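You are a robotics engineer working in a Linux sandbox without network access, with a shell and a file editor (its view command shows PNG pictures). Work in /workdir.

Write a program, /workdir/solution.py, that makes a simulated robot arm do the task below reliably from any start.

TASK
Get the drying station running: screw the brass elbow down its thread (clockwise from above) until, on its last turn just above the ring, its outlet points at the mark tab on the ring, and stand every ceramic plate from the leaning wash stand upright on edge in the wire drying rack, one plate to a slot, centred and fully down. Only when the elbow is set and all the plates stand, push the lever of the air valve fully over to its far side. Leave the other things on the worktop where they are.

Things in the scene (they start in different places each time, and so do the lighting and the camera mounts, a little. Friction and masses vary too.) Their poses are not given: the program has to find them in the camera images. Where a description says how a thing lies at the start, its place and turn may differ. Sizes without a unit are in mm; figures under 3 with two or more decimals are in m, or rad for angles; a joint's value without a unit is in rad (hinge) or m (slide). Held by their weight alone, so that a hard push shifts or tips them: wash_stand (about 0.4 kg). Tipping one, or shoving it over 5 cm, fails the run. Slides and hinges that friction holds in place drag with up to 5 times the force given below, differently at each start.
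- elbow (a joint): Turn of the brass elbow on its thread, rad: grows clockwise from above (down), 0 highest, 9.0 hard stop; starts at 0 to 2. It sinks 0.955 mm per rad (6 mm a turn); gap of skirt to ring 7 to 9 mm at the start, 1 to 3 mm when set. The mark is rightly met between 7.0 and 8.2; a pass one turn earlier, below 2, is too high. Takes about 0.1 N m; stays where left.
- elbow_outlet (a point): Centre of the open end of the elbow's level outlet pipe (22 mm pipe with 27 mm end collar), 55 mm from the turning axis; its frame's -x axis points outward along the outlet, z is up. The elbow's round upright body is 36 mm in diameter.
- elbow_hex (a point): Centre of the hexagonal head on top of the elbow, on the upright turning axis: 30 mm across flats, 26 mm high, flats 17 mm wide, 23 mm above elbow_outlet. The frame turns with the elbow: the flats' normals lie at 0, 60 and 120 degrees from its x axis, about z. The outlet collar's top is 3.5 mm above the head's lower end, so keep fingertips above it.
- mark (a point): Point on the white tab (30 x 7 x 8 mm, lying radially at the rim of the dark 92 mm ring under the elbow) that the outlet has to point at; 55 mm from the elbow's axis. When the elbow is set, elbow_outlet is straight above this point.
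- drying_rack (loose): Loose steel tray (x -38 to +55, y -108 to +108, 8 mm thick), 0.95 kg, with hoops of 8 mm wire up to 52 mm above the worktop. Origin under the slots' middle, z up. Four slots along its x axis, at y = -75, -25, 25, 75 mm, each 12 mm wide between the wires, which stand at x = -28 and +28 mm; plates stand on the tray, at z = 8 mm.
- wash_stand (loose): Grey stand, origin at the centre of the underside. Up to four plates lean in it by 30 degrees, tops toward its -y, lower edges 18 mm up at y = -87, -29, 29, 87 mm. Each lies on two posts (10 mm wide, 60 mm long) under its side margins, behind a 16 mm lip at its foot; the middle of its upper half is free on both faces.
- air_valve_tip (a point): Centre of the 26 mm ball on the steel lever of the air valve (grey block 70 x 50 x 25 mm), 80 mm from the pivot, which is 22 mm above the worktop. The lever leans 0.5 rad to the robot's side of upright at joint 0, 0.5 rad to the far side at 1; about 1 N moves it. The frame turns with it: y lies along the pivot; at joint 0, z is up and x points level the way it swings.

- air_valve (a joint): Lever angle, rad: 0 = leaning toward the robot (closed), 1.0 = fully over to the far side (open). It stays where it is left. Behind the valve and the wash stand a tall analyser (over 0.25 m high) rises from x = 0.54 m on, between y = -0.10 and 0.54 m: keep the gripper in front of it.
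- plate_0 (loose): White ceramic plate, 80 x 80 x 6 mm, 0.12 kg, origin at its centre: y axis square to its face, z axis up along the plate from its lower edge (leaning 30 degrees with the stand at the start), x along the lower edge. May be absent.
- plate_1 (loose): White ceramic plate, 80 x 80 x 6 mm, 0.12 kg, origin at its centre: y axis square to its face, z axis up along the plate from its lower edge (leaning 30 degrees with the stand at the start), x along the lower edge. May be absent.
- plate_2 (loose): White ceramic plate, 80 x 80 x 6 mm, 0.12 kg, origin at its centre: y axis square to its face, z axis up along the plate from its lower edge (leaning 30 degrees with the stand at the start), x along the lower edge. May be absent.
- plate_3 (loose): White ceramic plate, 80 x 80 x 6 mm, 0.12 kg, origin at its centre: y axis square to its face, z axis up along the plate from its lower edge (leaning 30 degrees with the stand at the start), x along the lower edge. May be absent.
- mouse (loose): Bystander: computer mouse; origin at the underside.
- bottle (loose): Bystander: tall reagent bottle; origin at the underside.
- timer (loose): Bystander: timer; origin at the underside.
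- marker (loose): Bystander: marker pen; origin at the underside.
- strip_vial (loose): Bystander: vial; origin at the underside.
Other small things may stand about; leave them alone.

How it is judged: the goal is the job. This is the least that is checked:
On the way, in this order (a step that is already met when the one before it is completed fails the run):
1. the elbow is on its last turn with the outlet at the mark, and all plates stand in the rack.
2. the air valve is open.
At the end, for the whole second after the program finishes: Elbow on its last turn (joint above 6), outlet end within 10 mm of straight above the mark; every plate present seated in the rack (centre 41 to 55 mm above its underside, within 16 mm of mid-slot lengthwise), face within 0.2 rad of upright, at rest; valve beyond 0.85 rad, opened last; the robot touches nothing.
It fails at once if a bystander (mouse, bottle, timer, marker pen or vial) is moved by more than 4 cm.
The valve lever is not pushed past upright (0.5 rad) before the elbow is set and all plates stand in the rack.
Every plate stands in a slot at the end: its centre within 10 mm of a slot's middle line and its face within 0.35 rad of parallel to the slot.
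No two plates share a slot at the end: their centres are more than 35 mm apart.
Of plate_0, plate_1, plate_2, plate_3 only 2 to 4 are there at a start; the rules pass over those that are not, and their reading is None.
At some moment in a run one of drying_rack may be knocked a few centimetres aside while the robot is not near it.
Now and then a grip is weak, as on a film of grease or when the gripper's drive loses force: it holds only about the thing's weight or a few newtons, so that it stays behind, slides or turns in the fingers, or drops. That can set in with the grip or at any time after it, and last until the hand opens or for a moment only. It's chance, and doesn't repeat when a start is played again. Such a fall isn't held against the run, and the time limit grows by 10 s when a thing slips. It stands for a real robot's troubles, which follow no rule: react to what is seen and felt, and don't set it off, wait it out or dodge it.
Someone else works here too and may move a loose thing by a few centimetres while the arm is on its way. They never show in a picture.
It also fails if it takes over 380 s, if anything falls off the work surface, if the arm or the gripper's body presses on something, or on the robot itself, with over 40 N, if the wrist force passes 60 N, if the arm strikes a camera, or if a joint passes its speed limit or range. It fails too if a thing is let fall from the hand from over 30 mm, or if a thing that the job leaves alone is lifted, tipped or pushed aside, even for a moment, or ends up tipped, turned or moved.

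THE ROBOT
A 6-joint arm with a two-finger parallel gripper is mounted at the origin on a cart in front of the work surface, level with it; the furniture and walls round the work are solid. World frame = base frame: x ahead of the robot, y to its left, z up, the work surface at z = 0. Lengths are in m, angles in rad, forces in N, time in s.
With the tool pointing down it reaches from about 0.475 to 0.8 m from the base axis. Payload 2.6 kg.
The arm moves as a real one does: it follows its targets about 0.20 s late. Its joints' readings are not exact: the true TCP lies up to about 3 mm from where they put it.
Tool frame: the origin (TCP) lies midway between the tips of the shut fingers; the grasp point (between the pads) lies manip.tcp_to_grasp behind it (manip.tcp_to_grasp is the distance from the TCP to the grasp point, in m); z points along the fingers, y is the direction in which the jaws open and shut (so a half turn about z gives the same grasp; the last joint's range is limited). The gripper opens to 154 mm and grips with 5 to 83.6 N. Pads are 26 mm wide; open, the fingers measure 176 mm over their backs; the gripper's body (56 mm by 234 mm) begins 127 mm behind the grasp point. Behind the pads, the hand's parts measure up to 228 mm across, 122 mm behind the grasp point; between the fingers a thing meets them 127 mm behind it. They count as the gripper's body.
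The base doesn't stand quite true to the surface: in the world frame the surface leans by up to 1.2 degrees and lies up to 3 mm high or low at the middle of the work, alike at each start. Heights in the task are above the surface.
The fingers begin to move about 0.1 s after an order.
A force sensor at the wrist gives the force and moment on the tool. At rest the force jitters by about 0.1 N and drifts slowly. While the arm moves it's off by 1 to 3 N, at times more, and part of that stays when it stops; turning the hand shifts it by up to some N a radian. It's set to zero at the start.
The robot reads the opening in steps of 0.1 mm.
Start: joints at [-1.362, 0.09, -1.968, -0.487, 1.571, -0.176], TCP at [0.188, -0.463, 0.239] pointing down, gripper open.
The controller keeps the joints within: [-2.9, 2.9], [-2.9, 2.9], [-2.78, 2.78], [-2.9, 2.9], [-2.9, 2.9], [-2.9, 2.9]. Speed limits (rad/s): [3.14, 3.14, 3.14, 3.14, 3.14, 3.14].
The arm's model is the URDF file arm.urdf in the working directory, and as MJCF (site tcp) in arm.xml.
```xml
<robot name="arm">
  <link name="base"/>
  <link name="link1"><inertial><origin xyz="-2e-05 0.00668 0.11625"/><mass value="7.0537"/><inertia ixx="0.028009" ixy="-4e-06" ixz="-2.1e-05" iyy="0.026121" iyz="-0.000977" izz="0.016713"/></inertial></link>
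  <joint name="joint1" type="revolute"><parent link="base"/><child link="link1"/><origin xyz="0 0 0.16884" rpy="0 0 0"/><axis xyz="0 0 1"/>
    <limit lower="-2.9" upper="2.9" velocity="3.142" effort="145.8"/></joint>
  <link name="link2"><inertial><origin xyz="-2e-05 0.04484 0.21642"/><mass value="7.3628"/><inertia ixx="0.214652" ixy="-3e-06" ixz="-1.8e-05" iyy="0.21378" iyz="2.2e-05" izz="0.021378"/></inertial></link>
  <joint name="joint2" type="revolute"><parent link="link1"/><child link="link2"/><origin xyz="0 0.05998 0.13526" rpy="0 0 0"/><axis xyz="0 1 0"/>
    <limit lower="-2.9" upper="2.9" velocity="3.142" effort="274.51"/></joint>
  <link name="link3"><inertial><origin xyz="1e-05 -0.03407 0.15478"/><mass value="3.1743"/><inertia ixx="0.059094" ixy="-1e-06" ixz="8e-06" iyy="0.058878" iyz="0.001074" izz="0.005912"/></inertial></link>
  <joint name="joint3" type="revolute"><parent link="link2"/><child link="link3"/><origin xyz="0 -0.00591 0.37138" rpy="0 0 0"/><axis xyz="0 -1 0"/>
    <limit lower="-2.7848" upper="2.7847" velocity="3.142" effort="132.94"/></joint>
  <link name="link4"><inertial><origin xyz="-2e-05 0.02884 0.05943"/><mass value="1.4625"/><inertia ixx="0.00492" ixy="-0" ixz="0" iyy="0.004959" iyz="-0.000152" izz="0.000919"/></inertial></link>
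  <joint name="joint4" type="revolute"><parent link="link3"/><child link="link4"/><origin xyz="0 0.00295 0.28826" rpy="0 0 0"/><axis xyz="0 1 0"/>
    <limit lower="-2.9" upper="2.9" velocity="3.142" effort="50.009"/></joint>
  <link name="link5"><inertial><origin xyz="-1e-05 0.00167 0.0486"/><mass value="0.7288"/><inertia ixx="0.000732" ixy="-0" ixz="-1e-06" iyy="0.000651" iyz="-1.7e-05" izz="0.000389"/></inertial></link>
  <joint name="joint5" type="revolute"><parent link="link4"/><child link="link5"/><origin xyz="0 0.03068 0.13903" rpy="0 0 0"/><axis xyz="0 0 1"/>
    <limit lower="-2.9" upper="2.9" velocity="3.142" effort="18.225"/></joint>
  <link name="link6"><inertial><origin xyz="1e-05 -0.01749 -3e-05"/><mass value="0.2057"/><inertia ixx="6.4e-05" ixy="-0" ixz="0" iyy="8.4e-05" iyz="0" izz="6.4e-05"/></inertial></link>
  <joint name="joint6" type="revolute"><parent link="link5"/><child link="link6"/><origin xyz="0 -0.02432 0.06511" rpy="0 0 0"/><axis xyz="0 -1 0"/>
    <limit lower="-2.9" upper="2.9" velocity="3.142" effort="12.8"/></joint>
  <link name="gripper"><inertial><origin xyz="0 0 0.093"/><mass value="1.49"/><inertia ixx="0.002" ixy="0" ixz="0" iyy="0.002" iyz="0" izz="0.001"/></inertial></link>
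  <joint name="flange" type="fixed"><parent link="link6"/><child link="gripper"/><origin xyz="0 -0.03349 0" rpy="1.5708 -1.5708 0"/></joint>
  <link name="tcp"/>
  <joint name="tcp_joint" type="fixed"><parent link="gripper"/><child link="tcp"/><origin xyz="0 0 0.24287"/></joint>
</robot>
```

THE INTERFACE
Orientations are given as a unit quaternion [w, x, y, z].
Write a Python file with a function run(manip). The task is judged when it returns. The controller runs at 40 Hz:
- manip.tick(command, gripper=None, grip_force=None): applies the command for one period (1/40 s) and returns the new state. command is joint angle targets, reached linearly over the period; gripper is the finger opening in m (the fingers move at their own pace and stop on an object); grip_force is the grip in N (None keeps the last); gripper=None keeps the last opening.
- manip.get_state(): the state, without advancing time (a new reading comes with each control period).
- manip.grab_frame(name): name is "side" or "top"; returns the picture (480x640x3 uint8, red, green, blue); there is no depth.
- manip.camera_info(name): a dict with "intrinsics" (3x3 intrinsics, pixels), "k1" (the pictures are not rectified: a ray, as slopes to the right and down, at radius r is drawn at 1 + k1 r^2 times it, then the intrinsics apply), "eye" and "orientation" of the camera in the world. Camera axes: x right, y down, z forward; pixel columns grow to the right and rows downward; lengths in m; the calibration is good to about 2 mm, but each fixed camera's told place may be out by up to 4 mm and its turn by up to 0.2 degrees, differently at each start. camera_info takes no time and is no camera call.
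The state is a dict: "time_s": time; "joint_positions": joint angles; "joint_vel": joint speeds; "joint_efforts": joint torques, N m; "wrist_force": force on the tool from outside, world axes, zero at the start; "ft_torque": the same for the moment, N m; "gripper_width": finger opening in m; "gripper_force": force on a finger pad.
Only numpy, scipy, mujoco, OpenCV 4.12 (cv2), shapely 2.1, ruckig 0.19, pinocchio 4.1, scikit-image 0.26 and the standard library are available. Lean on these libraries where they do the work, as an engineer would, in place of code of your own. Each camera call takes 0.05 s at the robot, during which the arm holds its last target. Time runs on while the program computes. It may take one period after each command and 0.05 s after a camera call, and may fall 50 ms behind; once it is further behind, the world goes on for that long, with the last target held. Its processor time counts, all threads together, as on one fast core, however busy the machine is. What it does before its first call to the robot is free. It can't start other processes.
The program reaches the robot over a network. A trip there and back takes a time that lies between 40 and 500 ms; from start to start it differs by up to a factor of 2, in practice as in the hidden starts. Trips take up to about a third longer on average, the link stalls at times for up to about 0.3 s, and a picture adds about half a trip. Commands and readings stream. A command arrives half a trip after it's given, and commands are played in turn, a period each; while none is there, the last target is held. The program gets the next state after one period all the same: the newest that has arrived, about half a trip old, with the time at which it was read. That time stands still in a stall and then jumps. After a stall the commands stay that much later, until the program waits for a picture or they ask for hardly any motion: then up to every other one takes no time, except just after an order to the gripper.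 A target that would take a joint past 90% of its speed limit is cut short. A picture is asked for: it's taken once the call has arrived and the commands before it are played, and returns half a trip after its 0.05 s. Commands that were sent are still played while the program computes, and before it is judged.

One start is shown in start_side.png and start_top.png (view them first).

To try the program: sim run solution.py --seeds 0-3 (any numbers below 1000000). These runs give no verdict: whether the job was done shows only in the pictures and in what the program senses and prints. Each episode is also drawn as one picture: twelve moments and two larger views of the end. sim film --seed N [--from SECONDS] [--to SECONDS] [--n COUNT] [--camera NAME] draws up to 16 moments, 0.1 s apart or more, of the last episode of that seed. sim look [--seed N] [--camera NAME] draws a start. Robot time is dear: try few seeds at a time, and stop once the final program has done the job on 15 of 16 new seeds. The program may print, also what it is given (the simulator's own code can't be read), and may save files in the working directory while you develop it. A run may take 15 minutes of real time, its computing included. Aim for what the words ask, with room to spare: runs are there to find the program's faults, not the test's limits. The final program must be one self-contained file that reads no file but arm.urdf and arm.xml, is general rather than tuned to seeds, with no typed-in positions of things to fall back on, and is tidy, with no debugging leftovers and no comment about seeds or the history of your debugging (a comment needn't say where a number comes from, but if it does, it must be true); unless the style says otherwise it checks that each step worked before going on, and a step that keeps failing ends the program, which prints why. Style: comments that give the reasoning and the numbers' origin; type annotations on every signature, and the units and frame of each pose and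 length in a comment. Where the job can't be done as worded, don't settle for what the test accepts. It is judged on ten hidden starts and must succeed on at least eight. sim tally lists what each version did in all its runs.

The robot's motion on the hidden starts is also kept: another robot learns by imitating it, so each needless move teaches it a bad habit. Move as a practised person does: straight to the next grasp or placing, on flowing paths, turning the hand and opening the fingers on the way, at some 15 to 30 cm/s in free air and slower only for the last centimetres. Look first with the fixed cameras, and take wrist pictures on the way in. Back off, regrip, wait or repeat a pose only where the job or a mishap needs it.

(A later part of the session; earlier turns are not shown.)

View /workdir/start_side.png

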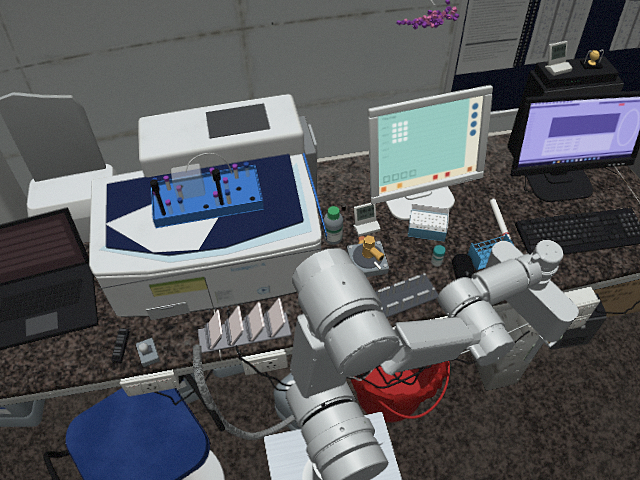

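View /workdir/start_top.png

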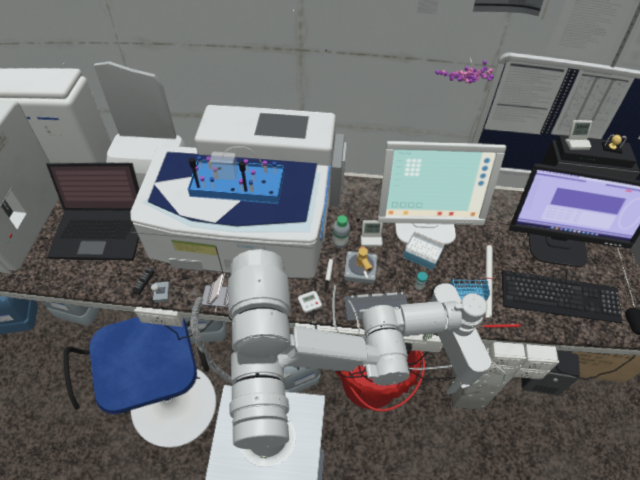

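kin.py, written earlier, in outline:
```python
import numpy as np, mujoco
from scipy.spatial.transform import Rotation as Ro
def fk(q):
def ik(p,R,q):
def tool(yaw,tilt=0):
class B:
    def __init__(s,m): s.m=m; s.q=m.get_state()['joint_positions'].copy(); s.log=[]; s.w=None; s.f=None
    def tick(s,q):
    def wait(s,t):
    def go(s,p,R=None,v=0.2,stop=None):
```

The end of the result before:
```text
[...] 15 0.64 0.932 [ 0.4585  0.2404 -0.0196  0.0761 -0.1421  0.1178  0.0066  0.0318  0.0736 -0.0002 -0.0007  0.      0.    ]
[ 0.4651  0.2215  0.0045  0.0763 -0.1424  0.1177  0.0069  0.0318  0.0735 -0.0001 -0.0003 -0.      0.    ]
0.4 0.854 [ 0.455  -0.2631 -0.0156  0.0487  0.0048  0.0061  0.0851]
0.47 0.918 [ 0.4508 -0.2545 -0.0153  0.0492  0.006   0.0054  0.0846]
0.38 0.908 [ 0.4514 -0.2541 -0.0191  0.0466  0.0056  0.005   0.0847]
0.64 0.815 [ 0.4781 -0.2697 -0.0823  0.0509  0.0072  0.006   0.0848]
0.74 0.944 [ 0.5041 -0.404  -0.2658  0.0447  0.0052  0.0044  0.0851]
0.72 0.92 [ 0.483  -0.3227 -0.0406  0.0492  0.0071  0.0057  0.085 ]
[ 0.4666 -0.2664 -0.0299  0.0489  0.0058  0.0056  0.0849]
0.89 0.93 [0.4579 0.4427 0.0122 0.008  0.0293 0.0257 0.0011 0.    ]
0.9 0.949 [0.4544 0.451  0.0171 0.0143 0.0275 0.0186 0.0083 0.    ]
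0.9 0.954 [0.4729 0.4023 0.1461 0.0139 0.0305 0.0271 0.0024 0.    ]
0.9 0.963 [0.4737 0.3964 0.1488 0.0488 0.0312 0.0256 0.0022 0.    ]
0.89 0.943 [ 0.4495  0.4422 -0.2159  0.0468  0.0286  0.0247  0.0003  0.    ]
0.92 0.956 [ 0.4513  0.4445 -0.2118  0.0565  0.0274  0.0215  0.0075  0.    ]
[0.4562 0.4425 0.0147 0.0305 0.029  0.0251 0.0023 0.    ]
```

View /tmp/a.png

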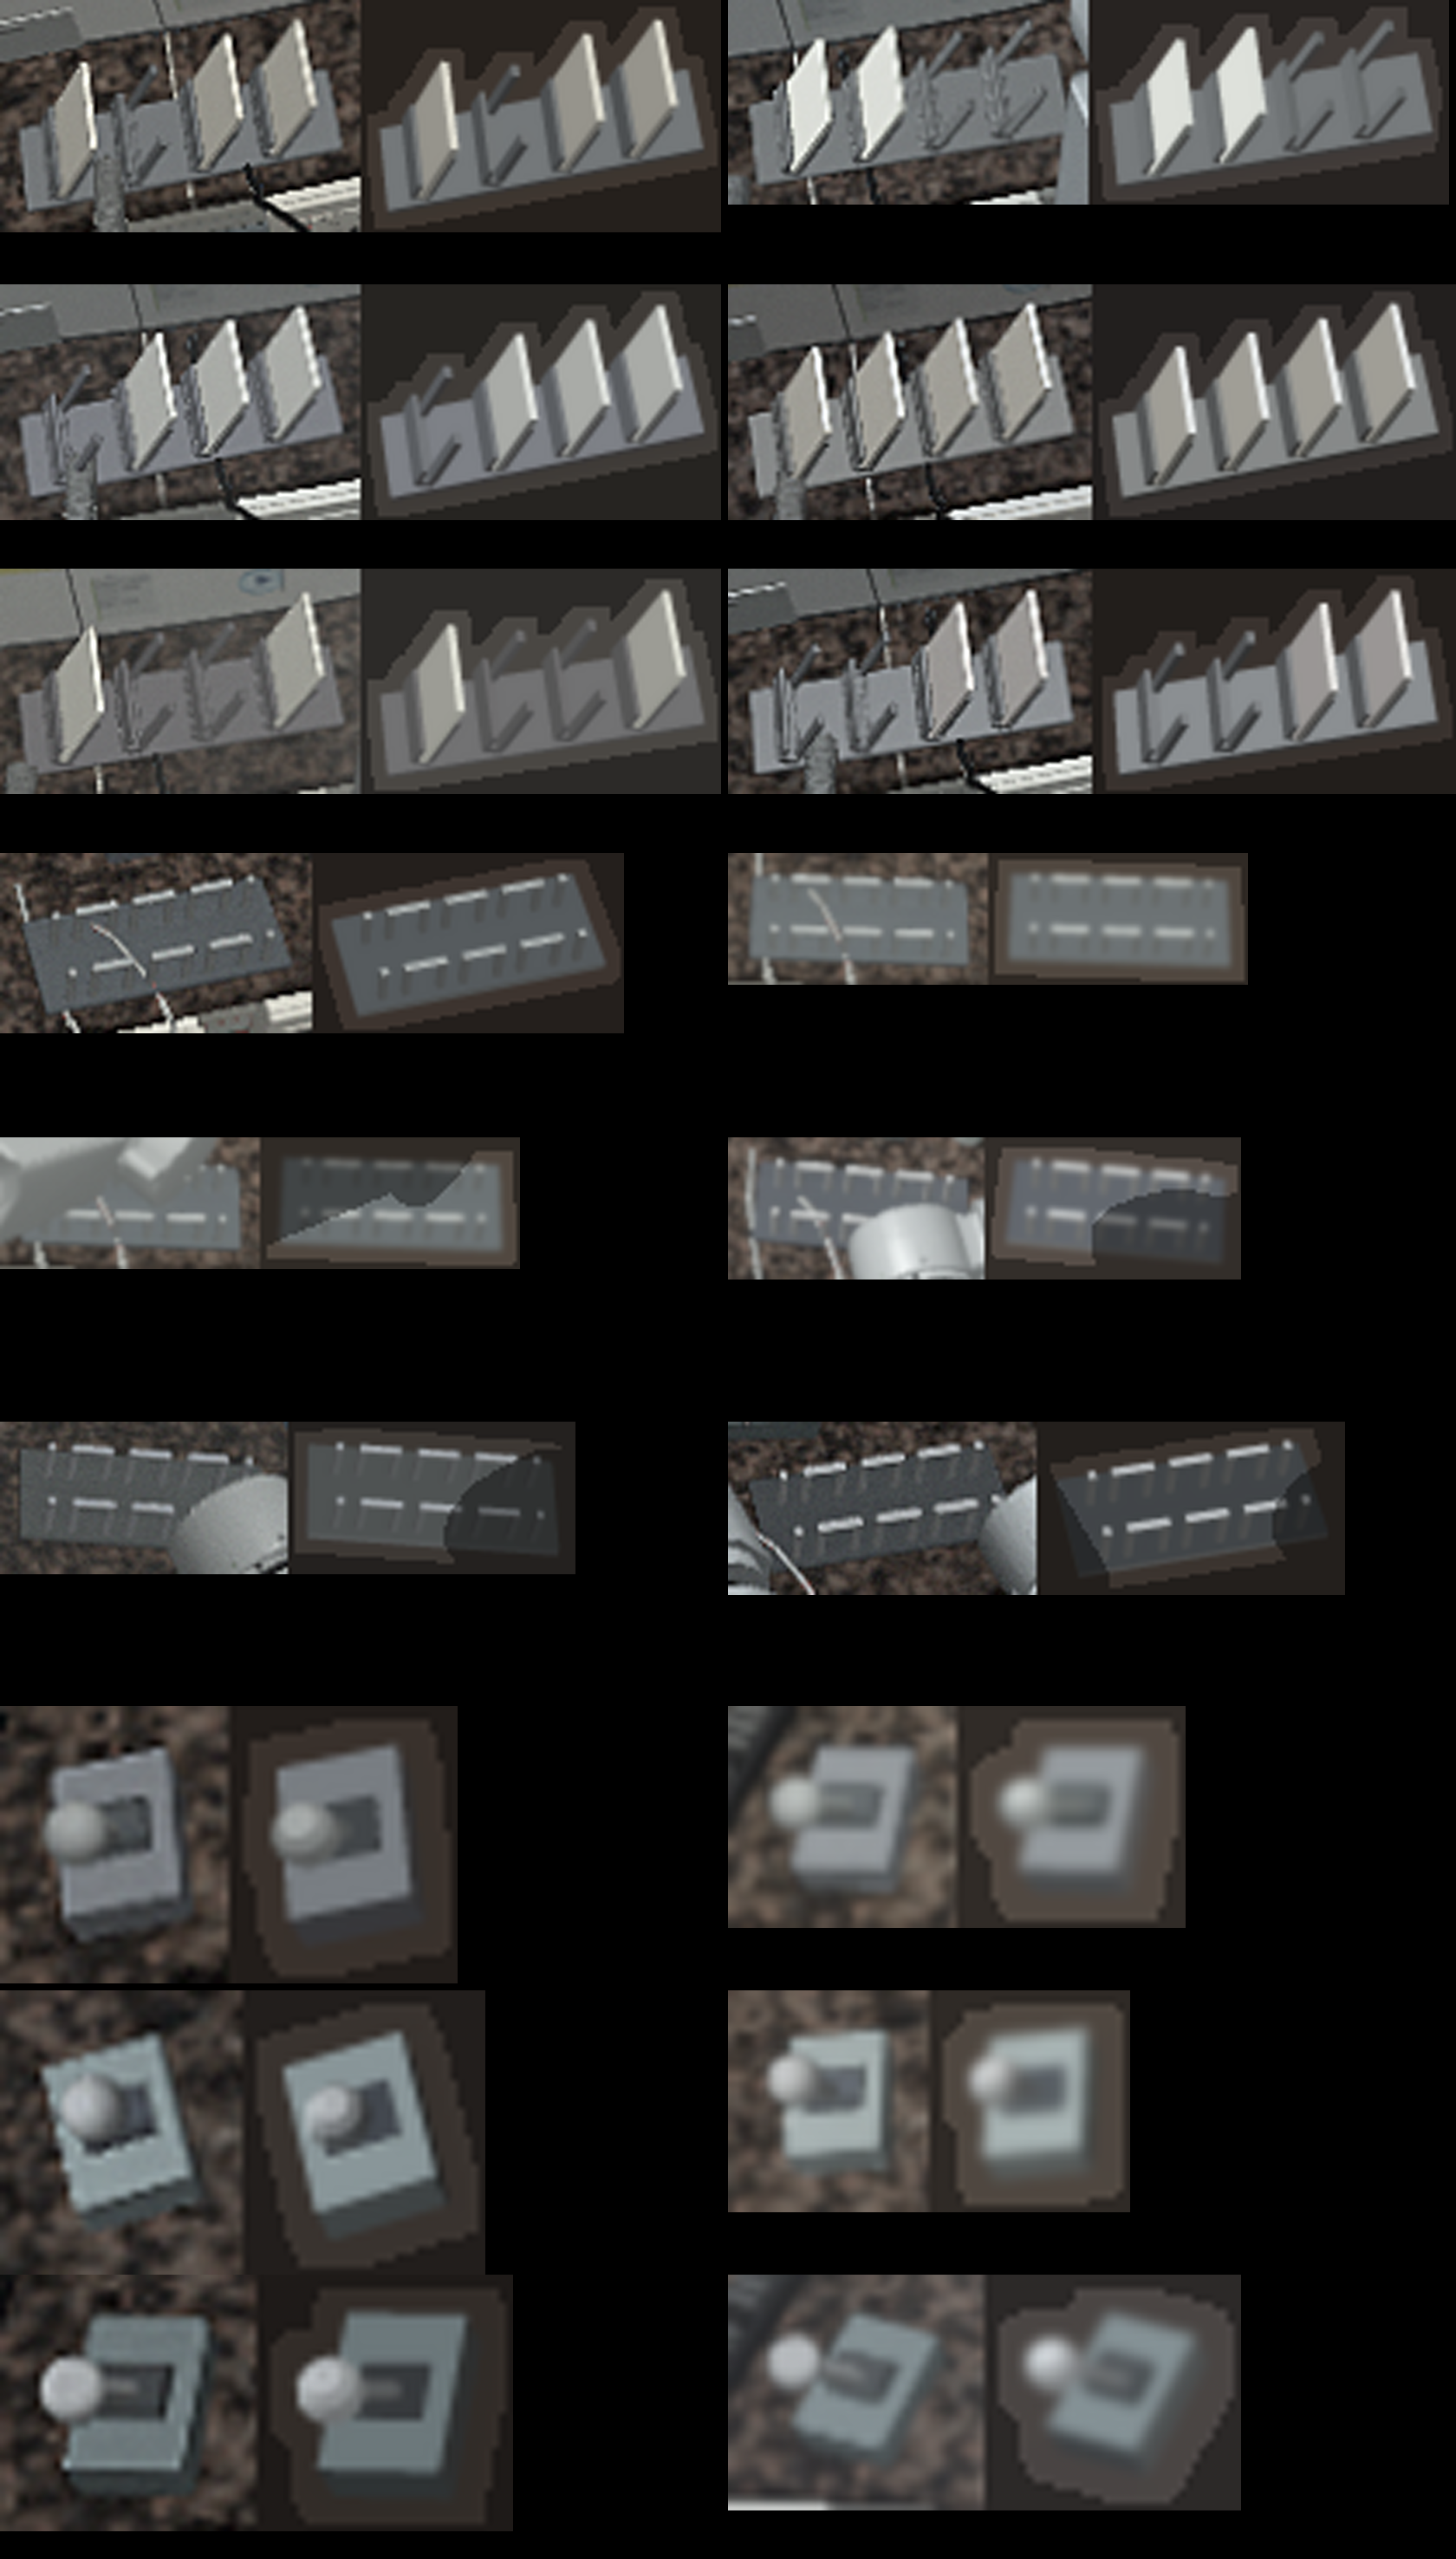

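```bash
cd /workdir; cat > probe.py <<'E'
import sys; sys.path.insert(0,'/workdir')
from kin import *
import pickle
np.set_printoptions(precision=4,suppress=True,linewidth=200)
def run(m):
    b=B(m); b.w=0.0; x,y=.609,-.296; yaw=3.363-np.pi+np.pi/2-np.pi/3
    def dump(n,k=4):
        for q,s in b.log[n::k]: print((fk(q)[0]*1e3).round(1),(fk(s['joint_positions'])[0]*1e3).round(1),round(q[5],2),round(s['joint_positions'][5],3),(s['wrist_force']-f0).round(1),(s['ft_torque']-t0).round(2),round(s['gripper_width']*1e3,1),round(s['gripper_force'],1))
        print()
    b.go((x,y,.16),tool(yaw)); b.go((x,y,.121)); b.wait(.7); f0=b.s['wrist_force'];t0=b.s['ft_torque']
    b.go((x,y,.1),v=.004,stop=lambda s:(s['wrist_force']-f0)[2]>3); b.wait(.3); dump(-20)
    top=fk(b.s['joint_positions'])[0][2]
    b.go((x,y,.125)); b.w=.06; b.wait(.5); z=top-.018; b.go((x,y,z),v=.05); b.wait(.6); f0=b.s['wrist_force'];t0=b.s['ft_torque']
    n=len(b.log); b.w=.0; b.f=8; b.wait(1.2); dump(n,2)
    j=tool(yaw)[:,1]; e=(b.s['gripper_width']-.03)/2*np.sign((b.s['wrist_force']-f0)@j); c=np.array([x,y,z])+e*j
    n=len(b.log); b.go(c); b.wait(.7); dump(n)
    n=len(b.log); b.f=20; b.wait(.7); dump(n)
    for d in (j,tool(yaw)[:,0],np.array([0,0,1])):
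        n=len(b.log); b.go(c+.0015*d); b.wait(.6); dump(-1); b.go(c); b.wait(.6); dump(-1)
    n=len(b.log)
    for i in range(120):
        a=.01*i; s=b.tick(ik(c-[0,0,.000955*a],tool(yaw-a),b.q))
        if np.linalg.norm(s['wrist_force']-f0)>25: break
    b.wait(.7); dump(n)
    b.w=.06; b.wait(.6); dump(-1)
E
sim run probe.py --seeds 1
```

```text
seed 1: ran (22.57 s)
  peaks (forces smoothed over 0.04 s; joint_speed as a share of its limit): {'wrist_N': 22.43, 'joint_speed': 0.24}
  printed:
    [ 609.  -296.   116.4] [ 609.  -296.   117.7] -1.33 -1.327 [ 0.2 -0.3  0.4] [ 0.04  0.06 -0.  ] 0.4 0.4
    [ 609. -296.  116.] [ 609.2 -296.2  117.7] -1.33 -1.327 [-1.3 -0.1  2. ] [ 0.17  0.31 -0.01] 0.4 1.2
    [ 609.  -296.   115.7] [ 609.3 -296.3  117.7] -1.33 -1.327 [-2.3  1.   4.6] [ 0.33  0.61 -0.02] 0.4 2.3
    [ 609.  -296.   115.7] [ 609.5 -296.4  117.7] -1.33 -1.327 [-3.   1.6  7.1] [ 0.52  0.93 -0.03] 0.4 3.4
    [ 609.  -296.   115.7] [ 609.7 -296.5  117.6] -1.33 -1.327 [-4.2  1.7  8.8] [ 0.67  1.23 -0.03] 0.4 4.4
    
    [ 609.  -296.    99.6] [ 609.2 -296.2  100.1] -1.33 -1.327 [-0.1 -0.1 -0.2] [-0.01 -0.   -0.02] 60.0 0.0
    [ 609.  -296.    99.6] [ 609.2 -296.1  100. ] -1.33 -1.327 [-0.   0.4  0. ] [-0.01 -0.02 -0.01] 60.0 0.0
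    [ 609.  -296.    99.6] [ 609.1 -296.1   99.9] -1.33 -1.327 [ 0.  -0.3 -0.2] [-0.01 -0.02 -0.01] 60.0 0.0
    [ 609.  -296.    99.6] [ 609.1 -296.1   99.9] -1.33 -1.327 [-0.1 -0.1  0. ] [ 0.02 -0.01 -0.03] 60.0 0.0
    [ 609.  -296.    99.6] [ 609.1 -296.1   99.8] -1.33 -1.327 [-0.4 -0.4 -0.1] [-0.01 -0.01 -0.02] 60.0 0.0
    [ 609.  -296.    99.6] [ 609.  -296.1   99.7] -1.33 -1.327 [-0.5 -0.1 -0.1] [ 0.01  0.01 -0.01] 53.1 0.0
    [ 609.  -296.    99.6] [ 609.1 -296.    99.7] -1.33 -1.327 [-0.3  0.1  0.3] [ 0.01  0.01 -0.01] 40.9 0.0
    [ 609.  -296.    99.6] [ 609.  -296.    99.7] -1.33 -1.327 [-2.7  1.   3.6] [0.5  0.63 0.  ] 33.1 1.4
    [ 609.  -296.    99.6] [ 608.8 -295.    99.5] -1.33 -1.327 [-9.4  6.  12.3] [1.91 2.92 0.02] 30.2 8.5
    [ 609.  -296.    99.6] [ 608.6 -295.    99.6] -1.33 -1.327 [-9.2  6.4  8.2] [1.72 2.34 0.01] 30.2 8.1
    [ 609.  -296.    99.6] [ 608.6 -295.2   99.6] -1.33 -1.327 [-8.8  6.5  9.7] [2.08 2.46 0.02] 30.2 8.1
    [ 609.  -296.    99.6] [ 608.7 -295.    99.5] -1.33 -1.327 [-8.3  6.4 10.2] [1.76 2.6  0.02] 30.2 8.1
    [ 609.  -296.    99.6] [ 608.6 -295.1   99.6] -1.33 -1.327 [-8.5  6.  10.1] [1.82 2.49 0.01] 30.2 8.1
    [ 609.  -296.    99.6] [ 608.6 -295.1   99.5] -1.33 -1.327 [-8.8  7.3 10.8] [2.03 2.52 0.02] 30.2 8.1
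    [ 609.  -296.    99.6] [ 608.7 -295.    99.6] -1.33 -1.327 [-8.4  6.4  9.8] [1.76 2.54 0.02] 30.2 8.1
    [ 609.  -296.    99.6] [ 608.6 -295.1   99.5] -1.33 -1.327 [-9.   6.6 10.6] [2.06 2.56 0.02] 30.2 8.1
    [ 609.  -296.    99.6] [ 608.7 -295.1   99.6] -1.33 -1.327 [-8.5  6.6 10.4] [1.99 2.54 0.01] 30.2 8.1
    [ 609.  -296.    99.6] [ 608.7 -295.1   99.6] -1.33 -1.327 [-8.6  6.6 10.5] [1.84 2.54 0.01] 30.2 8.1
    [ 609.  -296.    99.6] [ 608.6 -295.1   99.5] -1.33 -1.327 [-8.9  6.9 10.7] [2.05 2.56 0.03] 30.2 8.1
    [ 609.  -296.    99.6] [ 608.7 -295.1   99.6] -1.33 -1.327 [-8.4  6.6 10.4] [1.93 2.55 0.03] 30.2 8.1
    [ 609.  -296.    99.6] [ 608.7 -295.1   99.6] -1.33 -1.327 [-8.7  6.8 10.5] [1.88 2.55 0.04] 30.2 8.1
    [ 609.  -296.    99.6] [ 608.6 -295.1   99.5] -1.33 -1.327 [-8.7  7.1 10.2] [2.02 2.54 0.01] 30.2 8.1
    [ 609.  -296.    99.6] [ 608.7 -295.1   99.5] -1.33 -1.327 [-9.1  6.7 10.2] [1.91 2.53 0.01] 30.2 8.1
    [ 609.  -296.    99.6] [ 608.7 -295.1   99.6] -1.33 -1.327 [-8.8  6.8 10.5] [1.92 2.54 0.04] 30.2 8.1
    
    [ 609.  -296.    99.6] [ 608.6 -295.1   99.6] -1.33 -1.327 [-8.8  6.5 10.4] [2.01 2.55 0.02] 30.2 8.1
    [ 609.  -296.    99.6] [ 608.6 -295.1   99.5] -1.33 -1.327 [-8.8  6.6 10.2] [1.93 2.54 0.03] 30.2 8.1
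    [ 609.  -296.    99.6] [ 608.7 -295.1   99.6] -1.33 -1.327 [-9.   6.4 10.3] [1.93 2.55 0.04] 30.2 8.1
    [ 609.  -296.    99.6] [ 608.6 -295.1   99.5] -1.33 -1.327 [-9.1  6.7 10.5] [1.98 2.55 0.03] 30.2 8.1
    [ 608.9 -295.9   99.6] [ 608.6 -295.1   99.6] -1.33 -1.327 [-9.1  6.7 10.1] [1.97 2.55 0.03] 30.2 8.1
    [ 608.9 -295.9   99.6] [ 608.7 -295.1   99.6] -1.33 -1.327 [-9.2  6.7 10.6] [1.93 2.55 0.03] 30.2 8.1
    [ 608.9 -295.9   99.6] [ 608.7 -295.1   99.6] -1.33 -1.327 [-9.3  6.8 10.3] [1.96 2.54 0.02] 30.2 8.1
    [ 608.9 -295.9   99.6] [ 608.6 -295.1   99.5] -1.33 -1.327 [-9.2  6.9 10.4] [1.96 2.55 0.01] 30.2 8.1
    [ 608.9 -295.9   99.6] [ 608.7 -295.1   99.6] -1.33 -1.327 [-8.9  6.6 10.5] [1.94 2.56 0.02] 30.2 8.1
    [ 608.9 -295.9   99.6] [ 608.7 -295.1   99.6] -1.33 -1.327 [-9.1  6.8 10.3] [1.93 2.53 0.03] 30.2 8.1
    [ 608.9 -295.9   99.6] [ 608.7 -295.1   99.6] -1.33 -1.327 [-8.9  6.7 10.6] [1.95 2.54 0.02] 30.2 8.1
    [ 608.9 -295.9   99.6] [ 608.7 -295.1   99.5] -1.33 -1.327 [-8.9  6.8 10.5] [1.95 2.54 0.03] 30.2 8.1
    
    [ 608.9 -295.9   99.6] [ 608.7 -295.1   99.6] -1.33 -1.327 [-9.   6.7 10.6] [1.94 2.54 0.03] 30.2 8.1
    [ 608.9 -295.9   99.6] [ 608.6 -295.    99.6] -1.33 -1.327 [-9.4  7.9 11.2] [2.13 2.74 0.05] 30.0 20.5
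    [ 608.9 -295.9   99.6] [ 608.6 -295.    99.6] -1.33 -1.327 [-9.5  7.2 11.3] [2.1  2.74 0.03] 30.0 20.1
    [ 608.9 -295.9   99.6] [ 608.6 -295.1   99.6] -1.33 -1.327 [-9.8  7.4 11.4] [2.09 2.77 0.02] 30.0 20.1
    [ 608.9 -295.9   99.6] [ 608.6 -295.1   99.5] -1.33 -1.327 [-9.9  7.4 11.2] [2.12 2.78 0.03] 30.0 20.1
    [ 608.9 -295.9   99.6] [ 608.6 -295.1   99.6] -1.33 -1.327 [-9.8  7.1 11.3] [2.11 2.78 0.03] 30.0 20.1
    [ 608.9 -295.9   99.6] [ 608.6 -295.1   99.6] -1.33 -1.327 [-9.9  7.2 11.4] [2.1  2.77 0.03] 30.0 20.1
    
    [ 610.  -297.    99.6] [ 608.8 -295.1   99.5] -1.33 -1.327 [-12.3   8.8  16.7] [2.63 3.57 0.02] 30.0 20.2
    
    [ 608.9 -295.9   99.6] [ 608.8 -295.1   99.5] -1.33 -1.327 [-12.2   8.5  16.7] [2.63 3.57 0.03] 30.0 20.2
    
    [ 610.  -294.9   99.6] [ 608.9 -294.8   99.5] -1.33 -1.327 [-12.2   6.   15.5] [1.83 3.62 0.01] 30.0 20.1
    
    [ 608.9 -295.9   99.6] [ 608.9 -294.8   99.5] -1.33 -1.327 [-12.1   5.6  15.4] [ 1.83  3.62 -0.01] 30.0 20.1
    
    [ 608.9 -295.9  101.1] [ 608.9 -294.8   99.5] -1.33 -1.327 [-12.2   6.2  15.4] [1.84 3.62 0.01] 30.0 20.1
    
    [ 608.9 -295.9   99.6] [ 608.9 -294.8   99.5] -1.33 -1.327 [-12.6   6.1  15.6] [1.82 3.62 0.01] 30.0 20.1
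    
    [ 608.9 -295.9   99.6] [ 608.9 -294.8   99.5] -1.33 -1.327 [-12.5   5.9  15.5] [1.84 3.62 0.01] 30.0 20.1
    [ 608.9 -295.9   99.6] [ 608.9 -294.8   99.5] -1.29 -1.327 [-12.3   6.   15.3] [ 1.84  3.61 -0.  ] 30.0 20.1
    [ 608.9 -295.9   99.5] [ 608.9 -294.8   99.5] -1.25 -1.327 [-12.3   5.8  15.3] [1.84 3.62 0.01] 30.0 20.1
    [ 608.9 -295.9   99.5] [ 608.9 -294.8   99.5] -1.21 -1.317 [-11.8   6.3  14.9] [1.75 3.54 0.05] 30.0 20.1
    [ 608.9 -295.9   99.5] [ 608.9 -294.9   99.5] -1.17 -1.294 [-11.8   4.7  13.9] [1.6  3.35 0.04] 30.0 20.1
    [ 608.9 -295.9   99.4] [ 608.9 -295.    99.5] -1.13 -1.253 [-10.4   4.1  12.1] [1.33 2.98 0.04] 30.0 20.1
    [ 608.9 -295.9   99.4] [ 608.9 -295.1   99.4] -1.09 -1.218 [-8.8  3.9 11.6] [1.11 2.68 0.07] 30.0 20.0
    [ 608.9 -295.9   99.4] [ 608.9 -295.1   99.4] -1.05 -1.199 [-8.3  3.4 10.7] [0.98 2.52 0.07] 30.0 20.0
    [ 608.9 -295.9   99.3] [ 608.9 -295.2   99.4] -1.01 -1.142 [-7.5  2.2  8.9] [0.62 2.08 0.07] 30.0 20.0
    [ 608.9 -295.9   99.3] [ 608.9 -295.3   99.4] -0.97 -1.107 [-6.7  1.7  8. ] [0.4  1.81 0.07] 30.0 20.0
    [ 608.9 -295.9   99.2] [ 608.9 -295.4   99.3] -0.93 -1.072 [-5.2  0.7  7. ] [0.18 1.58 0.07] 30.0 20.0
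    [ 608.9 -295.9   99.2] [ 608.9 -295.5   99.3] -0.89 -1.038 [-4.6  0.7  5.4] [-0.    1.4   0.08] 30.0 19.9
    [ 608.9 -295.9   99.2] [ 608.9 -295.6   99.3] -0.85 -0.996 [-4.4  0.7  5.4] [-0.1   1.34  0.07] 30.0 19.9
    [ 608.9 -295.9   99.1] [ 608.9 -295.7   99.3] -0.81 -0.956 [-4.  -0.7  3.9] [-0.31  1.17  0.07] 30.0 19.9
    [ 608.9 -295.9   99.1] [ 608.9 -295.8   99.2] -0.77 -0.916 [-3.  -0.8  2.8] [-0.47  1.02  0.08] 30.0 19.9
    [ 608.9 -295.9   99.1] [ 608.9 -296.    99.2] -0.73 -0.883 [-3.2 -1.5  2. ] [-0.63  0.9   0.08] 30.0 19.9
    [ 608.9 -295.9   99. ] [ 608.8 -296.1   99.2] -0.69 -0.836 [-2.7 -2.4  1.3] [-0.84  0.76  0.07] 30.0 19.9
    [ 608.9 -295.9   99. ] [ 608.8 -296.2   99.1] -0.65 -0.8 [-2.8 -3.2  0.4] [-1.    0.66  0.08] 30.0 19.9
    [ 608.9 -295.9   98.9] [ 608.8 -296.2   99.2] -0.61 -0.757 [-1.6 -3.4 -0.2] [-0.94  0.68  0.07] 30.0 19.9
    [ 608.9 -295.9   98.9] [ 608.8 -296.3   99.1] -0.57 -0.72 [-2.  -2.7 -0.4] [-1.12  0.6   0.09] 29.9 19.9
    [ 608.9 -295.9   98.9] [ 608.7 -296.3   99.1] -0.53 -0.677 [-2.1 -3.6 -0.2] [-1.13  0.63  0.07] 29.9 19.9
    [ 608.9 -295.9   98.8] [ 608.7 -296.4   99.1] -0.49 -0.64 [-1.6 -3.9 -1.2] [-1.22  0.54  0.09] 29.9 19.9
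    [ 608.9 -295.9   98.8] [ 608.7 -296.4   99.1] -0.45 -0.597 [-1.7 -4.8 -1.3] [-1.29  0.54  0.07] 29.9 20.0
    [ 608.9 -295.9   98.7] [ 608.6 -296.5   99.1] -0.41 -0.557 [-1.6 -5.3 -1.7] [-1.46  0.4   0.08] 29.9 20.0
    [ 608.9 -295.9   98.7] [ 608.6 -296.6   99.1] -0.37 -0.517 [-0.1 -5.2 -2.3] [-1.49  0.42  0.08] 29.9 20.0
    [ 608.9 -295.9   98.7] [ 608.6 -296.6   99.1] -0.33 -0.477 [-0.6 -5.8 -2.5] [-1.56  0.36  0.07] 29.9 20.0
    [ 608.9 -295.9   98.6] [ 608.6 -296.7   99. ] -0.29 -0.44 [-1.4 -5.8 -2.9] [-1.56  0.45  0.08] 29.9 20.0
    [ 608.9 -295.9   98.6] [ 608.5 -296.8   99. ] -0.25 -0.397 [-0.6 -5.7 -3.6] [-1.7   0.41  0.08] 29.9 20.0
    [ 608.9 -295.9   98.6] [ 608.5 -296.9   99. ] -0.21 -0.357 [-2.1 -6.4 -3. ] [-1.72  0.44  0.07] 29.9 20.0
    [ 608.9 -295.9   98.5] [ 608.5 -297.    98.9] -0.17 -0.317 [-1.6 -6.5 -0.8] [-1.52  0.83  0.07] 29.9 20.0
    [ 608.9 -295.9   98.5] [ 608.5 -297.1   98.9] -0.14 -0.277 [-1.8 -5.8 -0.7] [-1.61  0.86  0.07] 29.9 20.0
    [ 608.9 -295.9   98.5] [ 608.4 -297.2   98.9] -0.14 -0.247 [-2.2 -6.  -0.6] [-1.7   0.86  0.07] 29.9 20.0
    [ 608.9 -295.9   98.5] [ 608.4 -297.3   98.8] -0.14 -0.197 [-3.  -6.6 -0.6] [-1.8   0.86  0.06] 29.9 20.0
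    [ 608.9 -295.9   98.5] [ 608.3 -297.4   98.8] -0.14 -0.166 [-2.5 -6.4 -0.2] [-1.85  0.88  0.07] 29.9 20.0
    [ 608.9 -295.9   98.5] [ 608.3 -297.4   98.8] -0.14 -0.152 [-2.  -6.5 -1.1] [-1.9   0.89  0.06] 29.9 20.0
    [ 608.9 -295.9   98.5] [ 608.3 -297.4   98.8] -0.14 -0.146 [-2.3 -7.  -1. ] [-1.89  0.88  0.06] 29.9 20.0
    [ 608.9 -295.9   98.5] [ 608.3 -297.4   98.7] -0.14 -0.143 [-2.2 -6.7 -1.2] [-1.91  0.9   0.05] 29.9 20.0
    
    [ 608.9 -295.9   98.5] [ 609.  -295.3   98.3] -0.14 -0.138 [ 0.2 -2.9 -1. ] [-0.12  0.06 -0.03] 59.9 0.0
seed 1 drawn, picture: /workdir/pics/film_21_1.png
1 run
```

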